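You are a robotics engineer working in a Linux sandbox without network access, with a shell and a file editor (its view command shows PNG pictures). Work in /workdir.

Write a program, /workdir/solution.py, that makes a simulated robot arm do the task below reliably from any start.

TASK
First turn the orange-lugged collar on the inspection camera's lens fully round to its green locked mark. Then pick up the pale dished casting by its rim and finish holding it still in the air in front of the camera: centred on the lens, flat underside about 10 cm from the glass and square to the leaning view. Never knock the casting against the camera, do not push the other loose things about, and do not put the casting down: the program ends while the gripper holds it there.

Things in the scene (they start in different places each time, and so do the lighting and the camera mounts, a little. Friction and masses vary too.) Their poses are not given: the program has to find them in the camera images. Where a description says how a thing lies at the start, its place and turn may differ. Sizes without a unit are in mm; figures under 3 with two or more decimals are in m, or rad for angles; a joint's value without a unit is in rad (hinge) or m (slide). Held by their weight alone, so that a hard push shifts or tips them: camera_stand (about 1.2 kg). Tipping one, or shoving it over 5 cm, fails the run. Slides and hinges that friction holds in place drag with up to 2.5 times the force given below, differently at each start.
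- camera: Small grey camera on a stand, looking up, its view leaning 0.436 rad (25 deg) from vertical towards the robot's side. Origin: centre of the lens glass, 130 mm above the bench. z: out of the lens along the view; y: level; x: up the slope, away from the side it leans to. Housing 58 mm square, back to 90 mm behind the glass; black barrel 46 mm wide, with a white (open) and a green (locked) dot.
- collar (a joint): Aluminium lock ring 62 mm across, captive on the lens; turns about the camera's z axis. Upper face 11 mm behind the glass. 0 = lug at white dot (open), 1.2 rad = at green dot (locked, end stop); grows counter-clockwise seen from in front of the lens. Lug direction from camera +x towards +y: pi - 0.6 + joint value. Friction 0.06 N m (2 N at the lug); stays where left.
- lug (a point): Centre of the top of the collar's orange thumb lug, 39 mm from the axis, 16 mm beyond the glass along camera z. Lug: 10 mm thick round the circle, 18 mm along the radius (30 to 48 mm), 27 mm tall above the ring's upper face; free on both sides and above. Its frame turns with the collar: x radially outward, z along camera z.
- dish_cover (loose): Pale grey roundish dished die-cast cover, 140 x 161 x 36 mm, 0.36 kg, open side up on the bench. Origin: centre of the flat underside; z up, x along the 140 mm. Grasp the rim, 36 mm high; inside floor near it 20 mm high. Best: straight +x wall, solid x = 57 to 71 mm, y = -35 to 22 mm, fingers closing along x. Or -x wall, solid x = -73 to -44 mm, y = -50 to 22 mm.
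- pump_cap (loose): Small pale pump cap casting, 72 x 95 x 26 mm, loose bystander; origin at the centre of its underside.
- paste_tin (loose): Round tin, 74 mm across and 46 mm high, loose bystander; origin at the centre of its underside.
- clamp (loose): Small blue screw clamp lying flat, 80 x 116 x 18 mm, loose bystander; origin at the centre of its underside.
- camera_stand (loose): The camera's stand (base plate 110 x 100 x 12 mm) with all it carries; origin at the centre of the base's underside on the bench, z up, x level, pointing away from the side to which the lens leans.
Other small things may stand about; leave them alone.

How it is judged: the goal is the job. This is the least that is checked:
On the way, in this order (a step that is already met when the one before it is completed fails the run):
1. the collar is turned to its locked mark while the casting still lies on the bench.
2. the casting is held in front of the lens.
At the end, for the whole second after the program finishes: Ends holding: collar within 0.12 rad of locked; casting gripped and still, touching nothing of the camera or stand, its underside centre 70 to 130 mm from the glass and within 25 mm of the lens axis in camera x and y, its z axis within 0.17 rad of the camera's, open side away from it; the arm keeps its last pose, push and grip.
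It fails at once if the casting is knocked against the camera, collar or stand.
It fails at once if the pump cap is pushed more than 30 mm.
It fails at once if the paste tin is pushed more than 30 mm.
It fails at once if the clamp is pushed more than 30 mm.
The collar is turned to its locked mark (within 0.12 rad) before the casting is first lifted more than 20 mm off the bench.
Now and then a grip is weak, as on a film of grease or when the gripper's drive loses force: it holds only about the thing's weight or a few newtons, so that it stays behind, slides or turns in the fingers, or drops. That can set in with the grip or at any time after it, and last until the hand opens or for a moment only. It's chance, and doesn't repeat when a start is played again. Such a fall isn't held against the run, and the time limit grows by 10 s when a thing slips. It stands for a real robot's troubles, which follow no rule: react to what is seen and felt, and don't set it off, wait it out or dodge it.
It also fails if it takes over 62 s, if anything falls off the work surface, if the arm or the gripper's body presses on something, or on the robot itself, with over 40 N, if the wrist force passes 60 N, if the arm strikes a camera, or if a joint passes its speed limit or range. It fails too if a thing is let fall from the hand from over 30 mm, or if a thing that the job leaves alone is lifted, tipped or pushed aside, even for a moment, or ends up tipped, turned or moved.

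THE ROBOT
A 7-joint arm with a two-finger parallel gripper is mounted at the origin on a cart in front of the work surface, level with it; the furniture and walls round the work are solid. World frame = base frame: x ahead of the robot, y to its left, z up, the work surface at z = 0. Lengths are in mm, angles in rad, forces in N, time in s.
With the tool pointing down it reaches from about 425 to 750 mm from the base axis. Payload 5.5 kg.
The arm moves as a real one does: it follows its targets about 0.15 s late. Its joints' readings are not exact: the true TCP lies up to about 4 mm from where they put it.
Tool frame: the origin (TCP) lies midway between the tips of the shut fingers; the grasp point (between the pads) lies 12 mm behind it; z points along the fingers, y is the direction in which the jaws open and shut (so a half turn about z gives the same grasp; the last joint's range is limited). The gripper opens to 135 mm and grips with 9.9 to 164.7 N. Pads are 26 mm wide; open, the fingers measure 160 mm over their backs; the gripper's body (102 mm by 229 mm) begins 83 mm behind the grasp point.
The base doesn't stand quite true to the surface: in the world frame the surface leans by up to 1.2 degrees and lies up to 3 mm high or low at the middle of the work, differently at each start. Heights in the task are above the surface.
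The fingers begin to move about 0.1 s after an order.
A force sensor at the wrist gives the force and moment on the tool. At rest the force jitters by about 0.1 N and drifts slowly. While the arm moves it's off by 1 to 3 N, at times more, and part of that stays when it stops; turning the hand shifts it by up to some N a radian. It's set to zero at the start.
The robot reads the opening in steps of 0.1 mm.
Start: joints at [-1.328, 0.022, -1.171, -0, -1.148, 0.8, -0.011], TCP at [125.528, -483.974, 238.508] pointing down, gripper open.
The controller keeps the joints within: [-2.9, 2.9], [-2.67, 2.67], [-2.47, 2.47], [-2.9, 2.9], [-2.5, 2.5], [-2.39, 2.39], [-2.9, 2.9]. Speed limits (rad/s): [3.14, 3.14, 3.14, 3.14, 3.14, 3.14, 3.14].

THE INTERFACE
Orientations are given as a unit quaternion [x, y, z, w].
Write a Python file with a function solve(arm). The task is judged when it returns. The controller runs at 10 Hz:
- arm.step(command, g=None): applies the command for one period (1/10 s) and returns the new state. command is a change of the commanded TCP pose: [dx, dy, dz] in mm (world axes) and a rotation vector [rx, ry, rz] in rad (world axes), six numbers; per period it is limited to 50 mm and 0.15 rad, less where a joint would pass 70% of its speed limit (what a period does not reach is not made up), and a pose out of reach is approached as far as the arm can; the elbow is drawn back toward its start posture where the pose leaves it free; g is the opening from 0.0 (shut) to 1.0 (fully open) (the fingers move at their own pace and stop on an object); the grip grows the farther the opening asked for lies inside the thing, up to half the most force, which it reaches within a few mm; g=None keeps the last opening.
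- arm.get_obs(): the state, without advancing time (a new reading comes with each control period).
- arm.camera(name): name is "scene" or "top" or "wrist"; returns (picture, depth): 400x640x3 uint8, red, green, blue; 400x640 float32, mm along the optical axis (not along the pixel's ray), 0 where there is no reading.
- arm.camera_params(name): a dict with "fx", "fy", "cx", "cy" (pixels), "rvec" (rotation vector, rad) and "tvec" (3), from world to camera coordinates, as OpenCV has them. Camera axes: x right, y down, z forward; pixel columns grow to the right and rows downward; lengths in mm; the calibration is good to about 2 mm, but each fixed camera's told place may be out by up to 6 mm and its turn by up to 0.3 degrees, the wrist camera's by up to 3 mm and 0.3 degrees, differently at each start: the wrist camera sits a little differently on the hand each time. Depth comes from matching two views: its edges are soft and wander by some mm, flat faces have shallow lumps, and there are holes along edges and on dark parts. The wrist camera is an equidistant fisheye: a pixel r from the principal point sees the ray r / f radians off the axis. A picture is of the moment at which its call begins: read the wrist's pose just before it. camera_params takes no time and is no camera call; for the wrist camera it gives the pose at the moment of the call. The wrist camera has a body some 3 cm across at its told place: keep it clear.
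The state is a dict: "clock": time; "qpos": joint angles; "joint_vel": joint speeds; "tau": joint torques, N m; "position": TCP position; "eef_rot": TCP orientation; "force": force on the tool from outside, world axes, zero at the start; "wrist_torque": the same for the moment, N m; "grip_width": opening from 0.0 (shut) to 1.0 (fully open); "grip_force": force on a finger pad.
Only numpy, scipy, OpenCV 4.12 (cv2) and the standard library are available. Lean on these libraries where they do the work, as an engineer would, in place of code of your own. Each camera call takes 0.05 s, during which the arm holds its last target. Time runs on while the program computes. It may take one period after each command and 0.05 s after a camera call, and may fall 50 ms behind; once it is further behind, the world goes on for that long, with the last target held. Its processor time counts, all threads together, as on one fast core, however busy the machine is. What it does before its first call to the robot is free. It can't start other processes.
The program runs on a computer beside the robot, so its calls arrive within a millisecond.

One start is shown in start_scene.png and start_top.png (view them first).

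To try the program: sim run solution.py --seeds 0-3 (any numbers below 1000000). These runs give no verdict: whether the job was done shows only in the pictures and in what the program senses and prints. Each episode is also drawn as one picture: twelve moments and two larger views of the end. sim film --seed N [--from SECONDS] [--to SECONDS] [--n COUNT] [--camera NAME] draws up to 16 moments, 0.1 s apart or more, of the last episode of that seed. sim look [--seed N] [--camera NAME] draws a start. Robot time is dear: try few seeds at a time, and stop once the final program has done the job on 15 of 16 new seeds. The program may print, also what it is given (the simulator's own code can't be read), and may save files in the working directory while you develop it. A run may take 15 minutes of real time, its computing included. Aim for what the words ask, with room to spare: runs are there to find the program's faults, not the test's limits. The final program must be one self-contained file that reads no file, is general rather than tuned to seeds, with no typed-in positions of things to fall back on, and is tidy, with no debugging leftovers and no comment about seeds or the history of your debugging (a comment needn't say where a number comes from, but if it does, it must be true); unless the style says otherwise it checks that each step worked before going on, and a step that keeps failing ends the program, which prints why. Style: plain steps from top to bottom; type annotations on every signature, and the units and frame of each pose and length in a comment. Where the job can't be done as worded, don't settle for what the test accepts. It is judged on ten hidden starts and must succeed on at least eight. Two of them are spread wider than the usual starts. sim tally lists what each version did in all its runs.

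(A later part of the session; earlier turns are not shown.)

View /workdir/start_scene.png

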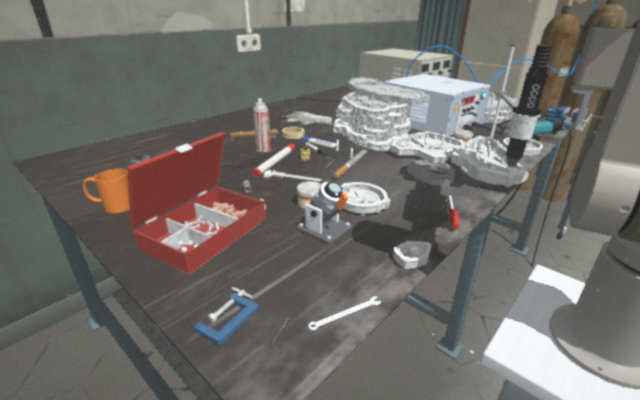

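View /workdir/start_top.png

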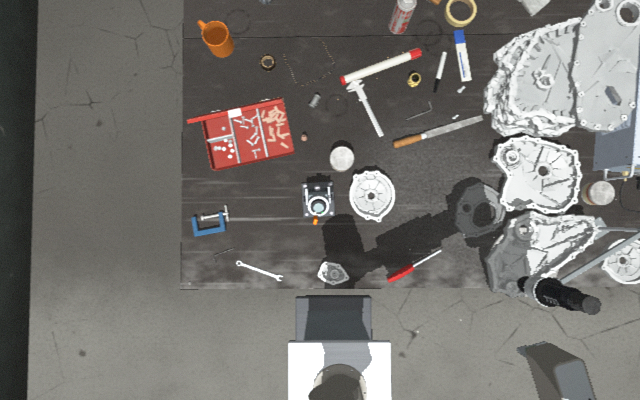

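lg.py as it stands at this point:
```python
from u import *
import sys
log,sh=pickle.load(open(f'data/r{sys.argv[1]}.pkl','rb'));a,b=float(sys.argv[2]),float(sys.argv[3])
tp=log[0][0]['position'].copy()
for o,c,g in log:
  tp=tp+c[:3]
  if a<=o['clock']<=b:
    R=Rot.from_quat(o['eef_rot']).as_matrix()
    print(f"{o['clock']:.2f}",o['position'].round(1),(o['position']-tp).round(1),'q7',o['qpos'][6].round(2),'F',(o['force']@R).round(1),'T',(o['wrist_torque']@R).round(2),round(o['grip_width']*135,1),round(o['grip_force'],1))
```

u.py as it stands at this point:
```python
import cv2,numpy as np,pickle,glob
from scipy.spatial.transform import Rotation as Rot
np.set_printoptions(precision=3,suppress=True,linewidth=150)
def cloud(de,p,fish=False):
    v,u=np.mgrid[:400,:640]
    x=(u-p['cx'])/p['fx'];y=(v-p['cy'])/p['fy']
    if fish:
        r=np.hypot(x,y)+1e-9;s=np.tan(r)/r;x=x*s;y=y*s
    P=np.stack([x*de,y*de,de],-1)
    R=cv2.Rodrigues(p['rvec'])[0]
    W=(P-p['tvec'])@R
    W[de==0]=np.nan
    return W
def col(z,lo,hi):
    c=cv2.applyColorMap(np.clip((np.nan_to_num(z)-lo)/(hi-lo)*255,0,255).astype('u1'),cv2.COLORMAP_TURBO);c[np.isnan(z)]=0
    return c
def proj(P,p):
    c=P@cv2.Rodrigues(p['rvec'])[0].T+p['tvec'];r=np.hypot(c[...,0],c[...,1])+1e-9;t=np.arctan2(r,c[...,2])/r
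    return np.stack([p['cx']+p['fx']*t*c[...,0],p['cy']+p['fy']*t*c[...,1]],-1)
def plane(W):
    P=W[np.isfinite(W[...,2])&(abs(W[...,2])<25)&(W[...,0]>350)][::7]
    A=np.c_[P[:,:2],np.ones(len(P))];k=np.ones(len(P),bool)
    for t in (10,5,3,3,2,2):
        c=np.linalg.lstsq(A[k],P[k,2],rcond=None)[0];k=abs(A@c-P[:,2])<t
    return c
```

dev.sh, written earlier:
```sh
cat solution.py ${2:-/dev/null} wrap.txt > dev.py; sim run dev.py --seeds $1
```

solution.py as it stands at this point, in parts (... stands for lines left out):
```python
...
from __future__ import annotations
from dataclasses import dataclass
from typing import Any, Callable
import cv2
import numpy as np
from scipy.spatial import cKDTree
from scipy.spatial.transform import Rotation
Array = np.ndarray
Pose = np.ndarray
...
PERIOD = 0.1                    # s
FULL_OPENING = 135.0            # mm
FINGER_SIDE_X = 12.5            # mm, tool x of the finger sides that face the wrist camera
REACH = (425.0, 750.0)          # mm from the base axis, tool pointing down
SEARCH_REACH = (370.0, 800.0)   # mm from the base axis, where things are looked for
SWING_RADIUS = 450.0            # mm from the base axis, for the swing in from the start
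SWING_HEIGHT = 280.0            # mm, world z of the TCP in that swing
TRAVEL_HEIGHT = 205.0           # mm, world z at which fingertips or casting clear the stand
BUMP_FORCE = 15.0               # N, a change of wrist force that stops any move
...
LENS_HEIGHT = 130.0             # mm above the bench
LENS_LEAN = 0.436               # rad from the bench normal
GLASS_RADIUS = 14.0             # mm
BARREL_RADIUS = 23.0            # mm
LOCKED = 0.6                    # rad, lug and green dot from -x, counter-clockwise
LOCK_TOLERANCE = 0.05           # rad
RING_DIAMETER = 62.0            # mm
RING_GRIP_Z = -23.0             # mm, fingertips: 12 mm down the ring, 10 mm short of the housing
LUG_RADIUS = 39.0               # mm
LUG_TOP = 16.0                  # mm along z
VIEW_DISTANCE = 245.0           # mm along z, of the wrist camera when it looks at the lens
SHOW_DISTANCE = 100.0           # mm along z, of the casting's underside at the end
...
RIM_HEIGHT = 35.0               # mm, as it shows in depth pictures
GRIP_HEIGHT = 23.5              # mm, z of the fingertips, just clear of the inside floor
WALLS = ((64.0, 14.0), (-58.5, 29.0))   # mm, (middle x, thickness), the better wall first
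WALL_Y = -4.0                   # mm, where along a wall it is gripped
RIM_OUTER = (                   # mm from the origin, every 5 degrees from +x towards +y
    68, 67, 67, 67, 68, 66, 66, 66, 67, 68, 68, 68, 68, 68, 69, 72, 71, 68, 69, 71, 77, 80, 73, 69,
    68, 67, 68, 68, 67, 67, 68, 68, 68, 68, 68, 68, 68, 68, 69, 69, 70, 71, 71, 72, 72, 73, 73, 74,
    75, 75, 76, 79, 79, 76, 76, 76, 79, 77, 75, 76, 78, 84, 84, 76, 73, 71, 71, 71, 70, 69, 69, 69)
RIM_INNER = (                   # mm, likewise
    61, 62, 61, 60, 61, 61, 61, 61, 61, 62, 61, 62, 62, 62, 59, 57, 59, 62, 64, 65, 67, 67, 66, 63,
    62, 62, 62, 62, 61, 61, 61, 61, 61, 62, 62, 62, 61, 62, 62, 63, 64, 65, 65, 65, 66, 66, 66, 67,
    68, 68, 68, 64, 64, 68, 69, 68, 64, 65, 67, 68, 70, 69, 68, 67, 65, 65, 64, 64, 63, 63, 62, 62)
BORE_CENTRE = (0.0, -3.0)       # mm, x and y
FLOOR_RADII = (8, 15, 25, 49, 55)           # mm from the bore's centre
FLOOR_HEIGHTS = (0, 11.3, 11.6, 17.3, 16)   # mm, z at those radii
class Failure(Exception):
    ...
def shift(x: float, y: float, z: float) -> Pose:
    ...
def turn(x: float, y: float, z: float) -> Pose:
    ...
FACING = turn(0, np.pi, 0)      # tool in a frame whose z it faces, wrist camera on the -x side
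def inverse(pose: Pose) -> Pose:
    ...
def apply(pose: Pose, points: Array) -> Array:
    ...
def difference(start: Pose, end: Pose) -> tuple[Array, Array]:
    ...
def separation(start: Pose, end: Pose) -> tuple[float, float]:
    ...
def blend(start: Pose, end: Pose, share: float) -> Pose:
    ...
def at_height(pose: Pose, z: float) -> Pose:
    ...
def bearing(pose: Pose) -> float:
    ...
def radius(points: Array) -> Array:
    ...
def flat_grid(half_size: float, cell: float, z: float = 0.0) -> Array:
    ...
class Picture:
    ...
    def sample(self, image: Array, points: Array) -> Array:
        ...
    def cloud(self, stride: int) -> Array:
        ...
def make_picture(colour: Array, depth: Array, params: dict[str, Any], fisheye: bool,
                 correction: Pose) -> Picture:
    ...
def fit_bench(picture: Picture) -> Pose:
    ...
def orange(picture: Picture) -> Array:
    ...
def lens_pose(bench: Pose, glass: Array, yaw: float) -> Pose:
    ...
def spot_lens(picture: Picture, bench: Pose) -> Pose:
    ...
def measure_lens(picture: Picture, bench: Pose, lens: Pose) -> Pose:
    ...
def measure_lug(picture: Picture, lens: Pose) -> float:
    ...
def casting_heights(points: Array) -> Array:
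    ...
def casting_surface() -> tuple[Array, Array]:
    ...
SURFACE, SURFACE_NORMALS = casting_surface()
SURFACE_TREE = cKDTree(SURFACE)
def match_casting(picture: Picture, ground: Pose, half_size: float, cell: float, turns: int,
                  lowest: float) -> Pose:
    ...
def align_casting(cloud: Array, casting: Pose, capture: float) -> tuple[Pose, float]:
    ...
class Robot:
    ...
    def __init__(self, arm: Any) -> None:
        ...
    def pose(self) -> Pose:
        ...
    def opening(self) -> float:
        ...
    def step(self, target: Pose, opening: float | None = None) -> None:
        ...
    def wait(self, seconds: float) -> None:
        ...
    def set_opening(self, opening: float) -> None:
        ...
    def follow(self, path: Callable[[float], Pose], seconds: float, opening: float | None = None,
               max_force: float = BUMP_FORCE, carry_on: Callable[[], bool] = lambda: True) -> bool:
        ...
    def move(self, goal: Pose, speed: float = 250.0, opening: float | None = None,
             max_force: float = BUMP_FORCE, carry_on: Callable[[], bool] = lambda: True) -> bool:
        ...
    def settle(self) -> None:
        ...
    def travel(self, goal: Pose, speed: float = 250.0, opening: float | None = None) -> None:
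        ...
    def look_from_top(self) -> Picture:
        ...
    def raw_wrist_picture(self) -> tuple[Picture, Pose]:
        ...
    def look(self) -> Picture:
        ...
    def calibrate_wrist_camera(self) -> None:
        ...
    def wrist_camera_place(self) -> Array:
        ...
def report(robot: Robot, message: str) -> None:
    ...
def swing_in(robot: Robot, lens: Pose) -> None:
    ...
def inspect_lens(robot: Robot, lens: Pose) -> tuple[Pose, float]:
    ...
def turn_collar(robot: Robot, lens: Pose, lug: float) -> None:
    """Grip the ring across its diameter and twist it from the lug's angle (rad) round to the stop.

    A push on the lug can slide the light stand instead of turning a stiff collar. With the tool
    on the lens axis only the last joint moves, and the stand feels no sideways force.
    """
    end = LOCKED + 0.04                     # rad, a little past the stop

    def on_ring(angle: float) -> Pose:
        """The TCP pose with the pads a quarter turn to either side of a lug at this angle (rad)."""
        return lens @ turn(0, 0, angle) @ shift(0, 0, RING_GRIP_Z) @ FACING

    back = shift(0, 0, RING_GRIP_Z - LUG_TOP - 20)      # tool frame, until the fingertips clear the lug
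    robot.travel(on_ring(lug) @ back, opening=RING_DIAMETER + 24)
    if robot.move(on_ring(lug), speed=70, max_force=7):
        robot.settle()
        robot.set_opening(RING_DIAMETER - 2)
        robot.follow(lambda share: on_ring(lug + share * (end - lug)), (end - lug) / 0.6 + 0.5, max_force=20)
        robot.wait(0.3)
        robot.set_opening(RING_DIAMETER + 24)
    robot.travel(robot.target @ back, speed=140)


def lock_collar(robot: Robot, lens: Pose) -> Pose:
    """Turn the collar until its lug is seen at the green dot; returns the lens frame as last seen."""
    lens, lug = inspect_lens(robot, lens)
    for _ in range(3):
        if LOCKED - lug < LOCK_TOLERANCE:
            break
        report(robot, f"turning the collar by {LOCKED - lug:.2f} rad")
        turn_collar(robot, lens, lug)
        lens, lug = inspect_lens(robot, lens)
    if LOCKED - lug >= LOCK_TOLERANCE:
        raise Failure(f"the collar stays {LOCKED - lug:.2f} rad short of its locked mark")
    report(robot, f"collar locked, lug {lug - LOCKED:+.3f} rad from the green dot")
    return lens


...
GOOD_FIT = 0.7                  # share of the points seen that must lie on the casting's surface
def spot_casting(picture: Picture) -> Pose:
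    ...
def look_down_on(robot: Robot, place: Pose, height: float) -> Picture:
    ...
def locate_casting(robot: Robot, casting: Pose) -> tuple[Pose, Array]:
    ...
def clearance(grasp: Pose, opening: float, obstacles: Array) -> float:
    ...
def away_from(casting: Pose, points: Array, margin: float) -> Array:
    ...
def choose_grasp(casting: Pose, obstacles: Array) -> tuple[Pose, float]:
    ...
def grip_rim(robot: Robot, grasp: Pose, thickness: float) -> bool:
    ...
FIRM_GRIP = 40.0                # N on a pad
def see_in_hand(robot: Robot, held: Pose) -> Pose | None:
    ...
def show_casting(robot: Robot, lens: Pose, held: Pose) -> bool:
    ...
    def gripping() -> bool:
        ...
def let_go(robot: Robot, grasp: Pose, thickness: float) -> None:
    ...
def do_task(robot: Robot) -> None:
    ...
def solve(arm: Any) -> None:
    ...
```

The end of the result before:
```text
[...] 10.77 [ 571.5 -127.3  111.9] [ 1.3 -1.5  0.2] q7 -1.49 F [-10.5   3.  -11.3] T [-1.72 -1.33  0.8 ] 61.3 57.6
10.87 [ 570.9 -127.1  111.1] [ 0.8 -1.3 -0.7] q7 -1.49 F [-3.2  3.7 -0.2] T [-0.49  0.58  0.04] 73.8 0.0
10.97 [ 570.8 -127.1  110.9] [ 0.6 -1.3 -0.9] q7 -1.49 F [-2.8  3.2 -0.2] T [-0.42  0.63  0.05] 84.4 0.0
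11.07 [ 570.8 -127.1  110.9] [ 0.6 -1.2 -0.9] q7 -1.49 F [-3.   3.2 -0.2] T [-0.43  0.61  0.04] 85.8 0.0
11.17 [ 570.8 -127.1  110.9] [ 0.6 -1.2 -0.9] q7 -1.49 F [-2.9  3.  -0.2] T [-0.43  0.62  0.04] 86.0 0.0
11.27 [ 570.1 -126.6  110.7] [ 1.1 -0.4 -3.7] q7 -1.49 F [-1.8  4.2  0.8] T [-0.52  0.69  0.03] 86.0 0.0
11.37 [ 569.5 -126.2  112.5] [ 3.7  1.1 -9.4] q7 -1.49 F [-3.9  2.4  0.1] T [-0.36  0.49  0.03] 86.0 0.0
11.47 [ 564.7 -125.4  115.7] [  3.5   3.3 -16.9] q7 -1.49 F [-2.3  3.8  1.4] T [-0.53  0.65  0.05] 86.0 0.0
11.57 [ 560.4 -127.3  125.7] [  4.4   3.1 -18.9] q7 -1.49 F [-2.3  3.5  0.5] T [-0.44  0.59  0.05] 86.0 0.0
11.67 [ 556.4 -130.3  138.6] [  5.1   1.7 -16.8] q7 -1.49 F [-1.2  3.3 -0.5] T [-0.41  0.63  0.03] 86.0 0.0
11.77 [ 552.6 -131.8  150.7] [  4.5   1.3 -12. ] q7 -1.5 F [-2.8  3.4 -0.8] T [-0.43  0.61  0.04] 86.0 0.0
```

```bash
cd /workdir; python lg.py 94778 8.4 12; python lg.py 94778 16 18.5;  python -c "
from u import *
for k in (82317,94778):
  log,sh=pickle.load(open(f'data/r{k}.pkl','rb'))
  t=7.5 if k==82317 else 8.8
  for o,c,g in log[::1]:
    if t<o['clock']<t+3.2 and int(o['clock']*10)%4==0: print(round(o['clock'],1),o['qpos'].round(4),Rot.from_quat(o['eef_rot']).as_matrix()[:,2])
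"
```

```text
8.46 [579.3 255.3 111.8] [ 0.7 -1.   1. ] q7 1.42 F [ 0.2  0.4 -0.2] T [ 0.3   0.7  -0.01] 86.0 0.0
8.56 [579.4 255.4 111.8] [ 0.8 -0.9  1. ] q7 1.42 F [ 0.2  0.2 -0.2] T [ 0.29  0.71 -0.02] 86.0 0.0
8.66 [579.4 255.5 111.7] [ 0.9 -0.8  0.9] q7 1.42 F [ 0.1  0.2 -0.2] T [ 0.3   0.72 -0.  ] 86.0 0.0
8.76 [579.5 255.6 111.7] [ 0.9 -0.7  0.9] q7 1.42 F [ 0.2  0.1 -0.2] T [ 0.31  0.7  -0.01] 73.5 0.0
8.86 [579.1 256.  111.3] [ 0.6 -0.3  0.5] q7 1.42 F [-2.7  0.6  0. ] T [ 0.22  0.01 -0.06] 62.1 26.3
8.96 [579.1 256.  111.2] [ 0.6 -0.3  0.5] q7 1.42 F [-2.9 -0.9 -0.8] T [ 0.72 -0.03 -0.05] 61.3 56.5
9.06 [579.1 256.  111.3] [ 0.6 -0.3  0.5] q7 1.42 F [-3.  -0.9 -0.9] T [ 0.72 -0.03 -0.06] 61.3 57.2
9.16 [579.2 256.1 111.3] [ 0.7 -0.2  0.5] q7 1.42 F [-0.9 -2.4 -0.6] T [1.1  0.52 0.01] 61.3 57.1
9.26 [579.3 256.2 111.2] [ 0.8 -0.1  0.4] q7 1.42 F [-1.3 -3.4 -5.7] T [1.38 0.37 0.06] 61.3 57.1
9.36 [579.4 256.4 111.2] [0.9 0.1 0.4] q7 1.4 F [-2.2 -2.7 -6.1] T [1.24 0.2  0.05] 61.3 57.1
9.46 [579.5 256.5 111.2] [1.  0.2 0.4] q7 1.38 F [-2.4 -3.  -6.9] T [1.22 0.16 0.07] 61.3 57.1
9.56 [579.6 256.6 111.2] [1.  0.3 0.4] q7 1.35 F [-2.4 -3.5 -7.4] T [1.27 0.14 0.05] 61.3 57.2
9.66 [579.6 256.6 111.2] [1.1 0.3 0.4] q7 1.31 F [-2.8 -3.2 -8.2] T [1.28 0.15 0.05] 61.3 57.2
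9.76 [579.7 256.7 111.2] [1.2 0.4 0.4] q7 1.26 F [-1.9 -3.6 -9. ] T [1.31 0.18 0.05] 61.3 57.2
9.86 [579.8 256.8 111.2] [1.2 0.5 0.4] q7 1.21 F [-2.  -3.5 -9.5] T [1.29 0.23 0.05] 61.3 57.2
9.96 [579.8 256.9 111.2] [1.3 0.6 0.4] q7 1.15 F [ -1.8  -4.2 -10.7] T [1.3  0.3  0.05] 61.3 57.2
10.06 [579.9 256.9 111.2] [1.3 0.6 0.4] q7 1.08 F [ -1.6  -3.7 -12.1] T [1.25 0.39 0.07] 61.3 57.2
10.16 [579.9 257.  111.2] [1.4 0.7 0.4] q7 1.02 F [ -0.9  -3.6 -12.5] T [1.21 0.47 0.06] 61.3 57.2
10.26 [580.  257.1 111.2] [1.5 0.8 0.4] q7 0.95 F [ -0.6  -4.1 -13.3] T [1.14 0.54 0.04] 61.3 57.3
10.36 [580.1 257.2 111.2] [1.5 0.9 0.4] q7 0.87 F [ -0.4  -3.9 -13.8] T [1.03 0.66 0.06] 61.3 57.3
10.46 [580.1 257.2 111.2] [1.6 0.9 0.4] q7 0.8 F [  0.1  -3.3 -14.4] T [0.92 0.74 0.04] 61.3 57.3
10.56 [580.2 257.3 111.2] [1.6 1.  0.4] q7 0.74 F [  0.4  -3.2 -14.7] T [0.8  0.81 0.05] 61.3 57.3
10.66 [580.2 257.4 111.1] [1.6 1.1 0.3] q7 0.67 F [ -1.2  -4.  -16.6] T [1.08 0.55 0.05] 61.3 57.3
10.76 [580.2 257.4 111.1] [1.7 1.1 0.3] q7 0.61 F [  0.2  -4.4 -20.2] T [1.05 0.79 0.05] 61.3 57.3
10.86 [580.2 257.5 111.1] [1.7 1.2 0.3] q7 0.56 F [  1.2  -4.6 -21.7] T [0.99 0.93 0.04] 61.3 57.4
10.96 [580.3 257.5 111.1] [0.1 0.1 0. ] q7 0.52 F [  0.9  -5.  -17.9] T [1.03 0.91 0.01] 61.3 57.4
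11.06 [580.7 257.9 111.1] [0.5 0.4 0. ] q7 0.54 F [ -0.4  -6.1 -19.2] T [ 1.56  0.59 -0.07] 61.3 57.3
11.16 [580.9 258.1 111.1] [0.7 0.6 0. ] q7 0.55 F [ -0.7  -6.1 -20.4] T [ 1.71  0.6  -0.1 ] 61.3 57.3
11.26 [581.  258.2 111.1] [0.8 0.7 0. ] q7 0.55 F [ -0.7  -6.3 -20.8] T [ 1.75  0.59 -0.1 ] 61.3 57.3
11.36 [581.  258.2 111.1] [0.8 0.7 0. ] q7 0.56 F [ -0.5  -6.5 -21. ] T [ 1.79  0.6  -0.09] 61.3 57.3
11.46 [580.6 258.  110. ] [ 0.4  0.5 -1.1] q7 0.56 F [ 0.1  1.1 -0.4] T [-0.33  0.69 -0.02] 73.8 0.0
11.56 [580.4 257.8 109.6] [ 0.2  0.3 -1.4] q7 0.56 F [ 0.3  0.7 -0.3] T [-0.3   0.7  -0.03] 84.4 0.0
11.66 [580.4 257.8 109.6] [ 0.2  0.3 -1.5] q7 0.56 F [ 0.3  0.9 -0.5] T [-0.32  0.71 -0.03] 85.8 0.0
11.76 [580.3 257.8 109.6] [ 0.2  0.3 -1.5] q7 0.56 F [ 0.1  0.9 -0.3] T [-0.33  0.72 -0.01] 86.0 0.0
11.86 [580.3 257.8 109.8] [ 1.4 -0.  -3.9] q7 0.56 F [-0.3  1.2  0.2] T [-0.35  0.65 -0.02] 86.0 0.0
11.96 [579.6 256.9 111.9] [ 4.1 -1.6 -9.2] q7 0.56 F [-0.1  1.1 -0.2] T [-0.34  0.71 -0.02] 86.0 0.0
16.01 [581.4 259.  111.6] [ 0.  -0.4  0.7] q7 0.58 F [ 0.1  1.1 -0.8] T [-0.31  0.69 -0.01] 86.0 0.0
16.11 [581.5 259.1 111.6] [ 0.1 -0.4  0.7] q7 0.58 F [ 0.3  1.2 -1. ] T [-0.31  0.69 -0.02] 86.0 0.0
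16.21 [581.5 259.1 111.5] [ 0.1 -0.3  0.7] q7 0.58 F [ 0.1  1.2 -0.8] T [-0.32  0.7  -0.01] 86.0 0.0
16.31 [581.5 259.1 111.5] [ 0.1 -0.3  0.6] q7 0.58 F [ 0.1  1.2 -0.9] T [-0.3   0.69 -0.04] 86.0 0.0
16.41 [581.6 259.1 111.5] [ 0.2 -0.3  0.6] q7 0.58 F [ 0.1  1.2 -0.7] T [-0.33  0.69 -0.01] 73.5 0.0
16.51 [581.6 259.  111.5] [ 0.2 -0.4  0.6] q7 0.58 F [-0.8  0.  -4.2] T [0.11 0.56 0.02] 62.1 26.8
16.61 [581.6 259.  111.5] [ 0.2 -0.4  0.6] q7 0.58 F [-0.5  0.8 -4.9] T [-0.05  0.59  0.04] 61.3 56.9
16.71 [581.6 259.  111.5] [ 0.2 -0.4  0.6] q7 0.58 F [-0.6  0.7 -5. ] T [-0.03  0.58  0.05] 61.3 57.5
16.81 [581.6 259.  111.5] [ 0.2 -0.4  0.6] q7 0.58 F [-0.6  0.6 -4.9] T [-0.03  0.58  0.07] 61.3 57.5
16.91 [581.6 259.1 111.5] [ 0.3 -0.4  0.6] q7 0.57 F [ 1.6 -1.  -5.9] T [0.32 1.13 0.07] 61.3 57.5
17.01 [581.6 259.1 111.5] [ 0.3 -0.4  0.6] q7 0.56 F [ 1.8 -0.1 -5.1] T [0.17 1.17 0.04] 61.3 57.5
17.11 [581.6 259.1 111.5] [ 0.3 -0.3  0.6] q7 0.54 F [ 2.2  0.9 -5.2] T [-0.09  1.19  0.06] 61.3 57.6
17.21 [581.7 259.1 111.4] [ 0.3 -0.3  0.6] q7 0.52 F [ 1.8 -0.9 -6.6] T [0.36 1.03 0.02] 61.3 57.5
17.31 [581.8 259.2 111.4] [ 0.4 -0.2  0.6] q7 0.49 F [  2.4  -1.5 -10.4] T [0.42 1.26 0.04] 61.3 57.5
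17.41 [581.8 259.2 111.4] [ 0.4 -0.2  0.6] q7 0.47 F [-0.3 -1.8 -5.5] T [0.37 0.53 0.16] 61.3 57.5
17.51 [582.1 259.6 111.5] [0.7 0.2 0.7] q7 0.45 F [-0.5  0.   1.8] T [-0.55  0.47  0.22] 61.3 57.6
17.61 [582.2 259.7 111.6] [0.8 0.3 0.7] q7 0.44 F [-1.3  1.4  2.2] T [-1.04  0.31  0.29] 61.3 57.6
17.71 [582.2 259.8 111.6] [0.8 0.3 0.7] q7 0.44 F [-1.5  1.7  2.3] T [-1.2   0.23  0.35] 61.3 57.6
17.81 [582.2 259.7 111.5] [0.8 0.3 0.6] q7 0.44 F [-3.7  0.7 -1.8] T [-0.89 -0.31  0.35] 61.3 57.6
17.91 [582.2 259.7 111.5] [0.8 0.3 0.6] q7 0.44 F [-3.8  0.6 -1.7] T [-0.9  -0.37  0.37] 61.3 57.6
18.01 [581.8 259.4 110.9] [ 0.4 -0.   0.1] q7 0.44 F [ 0.4  1.1 -0.4] T [-0.43  0.68 -0.04] 73.8 0.0
18.11 [581.7 259.3 110.8] [ 0.3 -0.1 -0.1] q7 0.44 F [ 0.1  1.  -0.4] T [-0.38  0.64 -0.03] 84.4 0.0
18.21 [581.7 259.3 110.8] [ 0.3 -0.1 -0.1] q7 0.44 F [ 0.   0.9 -0.4] T [-0.41  0.63 -0.02] 85.8 0.0
18.31 [581.7 259.3 110.8] [ 0.3 -0.1 -0.1] q7 0.44 F [-0.2  1.  -0.5] T [-0.41  0.64 -0.01] 86.0 0.0
18.41 [581.7 259.3 110.8] [ 1.5 -0.5 -2.7] q7 0.44 F [-0.2  1.  -0.5] T [-0.41  0.65 -0.01] 86.0 0.0
7.7 [-0.513 -0.184 -1.718  0.321 -1.025  0.296 -0.373] [ 0.395  0.128 -0.91 ]
8.1 [-0.513 -0.184 -1.718  0.32  -1.024  0.296 -0.373] [ 0.395  0.127 -0.91 ]
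8.5 [-0.513 -0.184 -1.719  0.32  -1.022  0.296 -0.437] [ 0.396  0.127 -0.909]
8.9 [-0.513 -0.184 -1.719  0.32  -1.02   0.298 -0.631] [ 0.396  0.127 -0.909]
9.3 [-0.513 -0.184 -1.72   0.32  -1.017  0.301 -0.905] [ 0.396  0.127 -0.91 ]
9.7 [-0.513 -0.184 -1.72   0.32  -1.015  0.303 -1.186] [ 0.395  0.127 -0.91 ]
10.1 [-0.513 -0.184 -1.72   0.32  -1.013  0.305 -1.399] [ 0.395  0.128 -0.91 ]
10.5 [-0.513 -0.184 -1.72   0.32  -1.012  0.305 -1.486] [ 0.395  0.127 -0.91 ]
8.9 [ 0.7    0.007 -1.577 -0.367 -0.965  0.338  1.42 ] [ 0.416 -0.102 -0.904]
9.3 [ 0.7    0.007 -1.578 -0.367 -0.964  0.338  1.417] [ 0.416 -0.102 -0.904]
9.7 [ 0.7    0.007 -1.578 -0.367 -0.963  0.338  1.312] [ 0.417 -0.101 -0.903]
10.1 [ 0.7    0.007 -1.579 -0.367 -0.962  0.338  1.084] [ 0.417 -0.1   -0.903]
10.5 [ 0.7    0.007 -1.579 -0.367 -0.961  0.338  0.804] [ 0.418 -0.1   -0.903]
10.9 [ 0.699  0.006 -1.579 -0.366 -0.96   0.338  0.56 ] [ 0.418 -0.099 -0.903]
11.3 [ 0.699  0.006 -1.58  -0.366 -0.957  0.338  0.555] [ 0.419 -0.098 -0.903]
11.7 [ 0.699  0.007 -1.582 -0.366 -0.956  0.338  0.559] [ 0.418 -0.098 -0.903]
```

```bash
cd /workdir; python - <<'E'
s=open('solution.py').read()
a=s.index("    end = LOCKED + 0.04");b=s.index("def lock_collar")
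s=s[:a]+'''    end = LOCKED + 0.025                    # rad, a little past the stop
    give = np.zeros(3)                      # mm, world frame, by which the hand has yielded

    def on_ring(angle: float) -> Pose:
        """The TCP pose with the pads a quarter turn to either side of a lug at this angle (rad)."""
        return lens @ turn(0, 0, angle) @ shift(0, 0, RING_GRIP_Z) @ FACING

    def twist(share: float) -> Pose:
        """The next TCP pose; it yields to all force but a light one that keeps the stand down."""
        excess = robot.state["force"] - free_force - 5.0 * lens[:3, 2]      # N, world frame
        give[:] = np.clip(give + 0.04 * (excess - np.clip(excess, -2, 2)), -4, 4)
        return shift(*give) @ on_ring(lug + share * (end - lug))

    back = shift(0, 0, RING_GRIP_Z - LUG_TOP - 20)      # tool frame, until the fingertips clear the lug
    robot.travel(on_ring(lug) @ back, opening=RING_DIAMETER + 24)
    if robot.move(on_ring(lug), speed=70, max_force=7):
        robot.settle()
        free_force = robot.state["force"]
        robot.set_opening(RING_DIAMETER - 0.8)
        robot.follow(twist, (end - lug) / 0.55 + 0.5, max_force=28)
        robot.wait(0.3)
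        robot.set_opening(RING_DIAMETER + 24)
    robot.travel(robot.target @ back, speed=140)


'''+s[b:]
open('solution.py','w').write(s)
E
sh dev.sh 0-5;  python lg.py 82317 7.6 11.2
```

```text
seed 0: ran (29.35 s, 0.1 s of it while the program computed)
  peaks (forces smoothed over 0.04 s; joint_speed as a share of its limit): {'wrist_N': 15.89, 'joint_speed': 0.45}
  printed:
          mount [-2.1 -0.2  0. ]
          lens [592.  218.4 137.1] [-0.404  0.132  0.905]
          lens [592.  219.2 136.9] [-0.406  0.126  0.905]
      6.2 s  turning the collar by 1.15 rad
          lens [591.5 218.1 137. ] [-0.405  0.126  0.905]
     14.8 s  collar locked, lug +0.007 rad from the green dot
          room 100.0 [656. -15.  27.] 656
          room 60.3 [771. -56.  28.] 774
     21.7 s  closed to 13.6 mm with 82 N
     22.6 s  in hand: fit 0.93, tilt 0.006 rad, bite 10.7 mm, [  4.8 -64.7  24.7]
     24.2 s  in hand: fit 0.92, tilt 0.008 rad, bite 10.8 mm, [  5.  -64.8  24.7]
     27.4 s  in hand: fit 0.94, tilt 0.008 rad, bite 10.9 mm, [  5.  -64.7  24.5]
     27.4 s  holding the casting at [-1.000e-01 -2.000e-01  1.004e+02] mm in the lens frame, 0.002 rad from square
          file 87244
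seed 1: ran (28.23 s, 0.18 s of it while the program computed)
  peaks (forces smoothed over 0.04 s; joint_speed as a share of its limit): {'wrist_N': 14.57, 'joint_speed': 0.51}
  printed:
          mount [-1.88 -2.95  0.  ]
          lens [ 562.  -127.8  133. ] [-0.397 -0.118  0.91 ]
          lens [ 561.5 -128.8  132.8] [-0.395 -0.125  0.91 ]
      5.1 s  turning the collar by 1.07 rad
          lens [ 562.8 -128.4  132.7] [-0.393 -0.127  0.911]
     13.4 s  collar locked, lug +0.008 rad from the green dot
          room 50.7 [505. 144.  26.] 525
          room 75.6 [621. 183.  25.] 647
     20.7 s  closed to 13.6 mm with 82 N
     21.6 s  in hand: fit 0.88, tilt 0.012 rad, bite 11.7 mm, [-4.2 66.  23.9]
     23.2 s  in hand: fit 0.90, tilt 0.013 rad, bite 11.8 mm, [-4.5 65.9 23.9]
     26.3 s  in hand: fit 0.90, tilt 0.012 rad, bite 11.7 mm, [-4.4 65.8 23.9]
     26.3 s  holding the casting at [-4.000e-01 -1.000e-01  1.004e+02] mm in the lens frame, 0.003 rad from square
          file 82317
seed 2: ran (28.1 s, 0.05 s of it while the program computed)
  peaks (forces smoothed over 0.04 s; joint_speed as a share of its limit): {'wrist_N': 14.05, 'joint_speed': 0.35}
  printed:
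          mount [-3.1  -0.09  0.  ]
          lens [568.4 258.4 131.7] [-0.415  0.096  0.905]
          lens [568.9 258.3 131.6] [-0.412  0.108  0.905]
      6.3 s  turning the collar by 0.95 rad
          lens [570.3 260.8 131.5] [-0.412  0.108  0.905]
     14.2 s  collar locked, lug +0.018 rad from the green dot
          room 80.1 [608. -50.  20.] 611
          room 96.9 [ 548. -157.   17.] 570
     20.4 s  closed to 13.7 mm with 82 N
     21.2 s  in hand: fit 0.91, tilt 0.009 rad, bite 11.4 mm, [  7.2 -65.5  23.9]
     23.0 s  in hand: fit 0.91, tilt 0.008 rad, bite 11.4 mm, [  7.3 -65.4  23.9]
     26.1 s  in hand: fit 0.91, tilt 0.009 rad, bite 11.4 mm, [  7.7 -65.4  23.8]
     26.1 s  holding the casting at [  0.7   0.9 100.2] mm in the lens frame, 0.003 rad from square
          file 94778
seed 3: ran (27.4 s, 0.15 s of it while the program computed)
  peaks (forces smoothed over 0.04 s; joint_speed as a share of its limit): {'wrist_N': 15.41, 'joint_speed': 0.38}
  printed:
          mount [ 0.02 -0.6   0.  ]
          lens [ 558.5 -218.   127.9] [-0.447 -0.025  0.894]
          lens [ 558.4 -218.4  128. ] [-0.446 -0.022  0.895]
      4.5 s  turning the collar by 0.76 rad
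          lens [ 559.4 -218.7  128. ] [-0.446 -0.029  0.895]
     12.1 s  collar locked, lug -0.003 rad from the green dot
          room 99.8 [562. 308.  24.] 641
          room 100.0 [521. 193.  21.] 556
     19.1 s  closed to 13.6 mm with 82 N
     20.1 s  in hand: fit 0.91, tilt 0.015 rad, bite 10.3 mm, [ 11.  -65.3  24.9]
     21.7 s  in hand: fit 0.94, tilt 0.012 rad, bite 10.2 mm, [ 10.5 -65.3  24.9]
     25.4 s  in hand: fit 0.94, tilt 0.013 rad, bite 10.3 mm, [ 10.6 -65.4  24.8]
     25.4 s  holding the casting at [ 1.00e-01 -6.00e-01  1.01e+02] mm in the lens frame, 0.001 rad from square
          file 83289
seed 4: ran (37.14 s, 0.24 s of it while the program computed)
  peaks (forces smoothed over 0.04 s; joint_speed as a share of its limit): {'wrist_N': 8.97, 'joint_speed': 0.35}
  printed:
          mount [ 0.33 -1.07  0.  ]
          lens [516.7 199.1 133.6] [-0.4    0.12   0.908]
          lens [517.1 199.  133.6] [-0.399  0.125  0.908]
      6.0 s  turning the collar by 0.77 rad
          lens [518.4 199.8 133.5] [-0.4    0.125  0.908]
     13.6 s  collar locked, lug +0.004 rad from the green dot
          room 65.4 [515. -91.  27.] 523
          room 87.3 [632. -53.  26.] 634
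     20.3 s  closed to 13.7 mm with 82 N
     20.5 s  the grip failed
          room 61.0 [516. -89.  27.] 524
          room 84.5 [634. -56.  26.] 637
     29.9 s  closed to 13.7 mm with 82 N
     30.8 s  in hand: fit 0.88, tilt 0.011 rad, bite 11.3 mm, [-5.1 65.9 24.3]
     32.4 s  in hand: fit 0.91, tilt 0.011 rad, bite 11.4 mm, [-5.1 65.7 24.3]
     35.2 s  in hand: fit 0.91, tilt 0.010 rad, bite 11.4 mm, [-4.9 65.7 24.2]
     35.2 s  holding the casting at [ -0.2  -0.8 100.4] mm in the lens frame, 0.001 rad from square
          file 87156
seed 5: ran (28.31 s, 0.06 s of it while the program computed)
  peaks (forces smoothed over 0.04 s; joint_speed as a share of its limit): {'wrist_N': 10.76, 'joint_speed': 0.36}
  printed:
          mount [ 2.22 -0.78  0.  ]
          lens [ 582.7 -229.9  125.9] [-0.422  0.047  0.905]
          lens [ 583.  -230.3  126.1] [-0.422  0.055  0.905]
      4.7 s  turning the collar by 1.07 rad
          lens [ 585.9 -229.2  126.2] [-0.422  0.049  0.905]
     13.0 s  collar locked, lug -0.005 rad from the green dot
          room 93.5 [584.  86.  24.] 591
          room 22.8 [707.  96.  25.] 713
     20.4 s  closed to 13.6 mm with 82 N
     21.3 s  in hand: fit 0.91, tilt 0.012 rad, bite 10.7 mm, [  6.2 -63.5  24.9]
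     22.9 s  in hand: fit 0.94, tilt 0.012 rad, bite 10.6 mm, [  6.2 -63.8  25. ]
     26.4 s  in hand: fit 0.92, tilt 0.011 rad, bite 10.6 mm, [  6.5 -63.9  24.8]
     26.4 s  holding the casting at [-1.000e-01 -1.000e-01  1.005e+02] mm in the lens frame, 0.001 rad from square
          file 85300
seed 0 drawn, picture: /workdir/pics/film_17_0.png
seed 1 drawn, picture: /workdir/pics/film_17_1.png
seed 2 drawn, picture: /workdir/pics/film_17_2.png
seed 3 drawn, picture: /workdir/pics/film_17_3.png
seed 4 drawn, picture: /workdir/pics/film_17_4.png
seed 5 drawn, picture: /workdir/pics/film_17_5.png
6 run
7.60 [ 570.9 -126.4  112.5] [ 0.3 -0.5  0.6] q7 -0.37 F [ 0.3  2.2 -0.7] T [0.36 0.67 0.02] 86.0 0.0
7.70 [ 570.9 -126.5  112.4] [ 0.4 -0.5  0.5] q7 -0.37 F [ 0.2  2.1 -0.7] T [0.34 0.67 0.03] 73.5 0.0
7.80 [ 570.9 -126.7  112.2] [ 0.3 -0.8  0.3] q7 -0.37 F [0.3 3.5 0.4] T [-0.03  0.66  0.08] 62.8 3.8
7.90 [ 570.9 -126.7  112.2] [ 0.3 -0.8  0.3] q7 -0.37 F [-0.8  4.3  0.4] T [-0.24  0.45  0.13] 61.9 27.8
8.00 [ 570.9 -126.7  112.2] [ 0.3 -0.8  0.3] q7 -0.37 F [ 0.4  5.1 -1. ] T [-0.42  0.75  0.14] 61.9 28.9
8.10 [ 570.9 -126.7  112.2] [ 0.4 -0.9  0.3] q7 -0.37 F [ 1.5  5.6 -4.3] T [-0.59  1.04  0.07] 61.9 28.9
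8.20 [ 571.  -126.8  112.2] [ 0.5 -1.   0.3] q7 -0.37 F [ 2.   5.7 -6.1] T [-0.62  1.19  0.04] 61.9 28.9
8.30 [ 571.3 -127.   112.2] [ 0.7 -1.3  0.3] q7 -0.38 F [ 1.4  4.1 -5.5] T [-0.34  1.    0.18] 61.9 28.9
8.40 [ 571.4 -127.   112.2] [ 0.9 -1.3  0.3] q7 -0.4 F [ 1.2  2.4 -6.8] T [0.06 1.02 0.17] 61.9 28.9
8.50 [ 571.6 -127.   112.1] [ 1.1 -1.3  0.3] q7 -0.42 F [ 1.2  2.7 -7.5] T [-0.1   1.01  0.18] 61.9 28.9
8.60 [ 571.8 -127.   112.1] [ 1.2 -1.3  0.3] q7 -0.46 F [ 1.5  4.  -8.2] T [-0.39  1.03  0.19] 61.9 28.9
8.70 [ 571.9 -127.1  112.1] [ 1.3 -1.4  0.3] q7 -0.5 F [ 1.1  4.4 -9. ] T [-0.68  1.01  0.18] 61.9 28.9
8.80 [ 572.  -127.1  112.1] [ 1.5 -1.4  0.3] q7 -0.55 F [ 0.7  5.6 -9.9] T [-0.97  0.96  0.21] 61.9 29.0
8.90 [ 572.  -127.1  112.1] [ 1.5 -1.4  0.2] q7 -0.6 F [-0.7  5.4 -7.8] T [-1.01  0.56  0.19] 61.9 29.0
9.00 [ 572.  -127.1  112.2] [ 1.4 -1.4  0.2] q7 -0.66 F [-1.6  6.2 -6.6] T [-1.22  0.41  0.21] 61.9 29.0
9.10 [ 571.9 -127.   112.1] [ 1.4 -1.5  0.2] q7 -0.72 F [-2.4  6.5 -5.8] T [-1.41  0.26  0.2 ] 61.9 29.0
9.20 [ 571.9 -127.   112.1] [ 1.4 -1.5  0.1] q7 -0.79 F [ -5.3   8.7 -12.3] T [-1.88 -0.21  0.2 ] 61.9 29.1
9.30 [ 572.  -126.9  112. ] [ 1.4 -1.6 -0.1] q7 -0.85 F [ -3.1   6.8 -14.4] T [-1.35  0.29  0.21] 61.9 29.0
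9.40 [ 571.9 -126.9  112. ] [ 1.5 -1.7 -0.4] q7 -0.92 F [ -1.9   5.4 -14.3] T [-1.1   0.47  0.21] 61.9 29.0
9.50 [ 571.9 -126.9  112.1] [ 1.5 -1.7 -0.6] q7 -0.99 F [ -2.7   4.6 -13.6] T [-1.03  0.4   0.19] 61.9 29.0
9.60 [ 571.9 -126.8  112.1] [ 1.5 -1.6 -0.8] q7 -1.06 F [ -3.8   4.9 -12.8] T [-1.03  0.21  0.2 ] 61.9 29.0
9.70 [ 571.9 -126.8  112.1] [ 1.5 -1.6 -1.1] q7 -1.12 F [ -4.6   4.  -11.8] T [-0.97  0.09  0.21] 61.9 29.0
9.80 [ 571.8 -126.8  112.1] [ 1.5 -1.6 -1.2] q7 -1.18 F [ -4.    3.5 -11.5] T [-0.85  0.07  0.21] 61.9 29.1
9.90 [ 571.8 -126.7  112.1] [ 1.4 -1.6 -1.4] q7 -1.24 F [-4.1  3.4 -9.9] T [-0.8   0.05  0.21] 61.9 29.1
10.00 [ 571.8 -126.7  112.1] [ 1.4 -1.6 -1.5] q7 -1.29 F [-4.6  2.8 -8.9] T [-0.71  0.05  0.21] 61.9 29.1
10.10 [ 571.8 -126.7  112.1] [ 1.4 -1.6 -1.6] q7 -1.34 F [-4.8  2.2 -8.7] T [-0.66  0.07  0.21] 61.9 29.1
10.20 [ 571.8 -126.7  112.1] [ 1.4 -1.6 -1.6] q7 -1.38 F [-5.   1.9 -8.4] T [-0.63  0.07  0.19] 61.9 29.1
10.30 [ 571.7 -126.7  112.1] [ 1.4 -1.6 -1.7] q7 -1.41 F [-4.5  1.6 -7.8] T [-0.61  0.09  0.19] 61.9 29.1
10.40 [ 571.7 -126.7  112.1] [ 1.3 -1.6 -1.7] q7 -1.43 F [-4.6  1.8 -7.9] T [-0.57  0.11  0.18] 61.9 29.1
10.50 [ 571.7 -126.7  112.1] [ 1.3 -1.6 -1.8] q7 -1.45 F [-5.   1.6 -7.9] T [-0.55  0.09  0.22] 61.9 29.1
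10.60 [ 571.7 -126.6  112.1] [ 1.4 -1.6 -1.7] q7 -1.46 F [-6.4  0.9 -6. ] T [-0.44 -0.27  0.44] 61.9 29.1
10.70 [ 571.7 -126.6  112.1] [ 1.4 -1.6 -1.7] q7 -1.46 F [-7.   1.1 -6. ] T [-0.53 -0.47  0.47] 61.9 29.1
10.80 [ 571.7 -126.6  112.1] [ 1.4 -1.6 -1.7] q7 -1.46 F [-7.1  1.1 -5.9] T [-0.55 -0.48  0.47] 61.9 29.1
10.90 [ 571.7 -126.6  112.1] [ 1.3 -1.6 -1.7] q7 -1.46 F [-7.2  1.  -5.9] T [-0.56 -0.5   0.48] 61.9 29.1
11.00 [ 571.6 -126.6  112. ] [ 1.2 -1.5 -1.9] q7 -1.46 F [-2.4  2.7 -0.2] T [-0.36  0.62  0.05] 74.3 0.0
11.10 [ 570.9 -126.1  112. ] [ 0.5 -1.1 -1.9] q7 -1.46 F [-2.9  3.  -0.3] T [-0.37  0.58  0.04] 84.5 0.0
11.20 [ 570.9 -126.1  112.8] [ 0.5 -1.  -1. ] q7 -1.46 F [-2.5  3.3 -0.4] T [-0.42  0.63  0.04] 85.8 0.0
```

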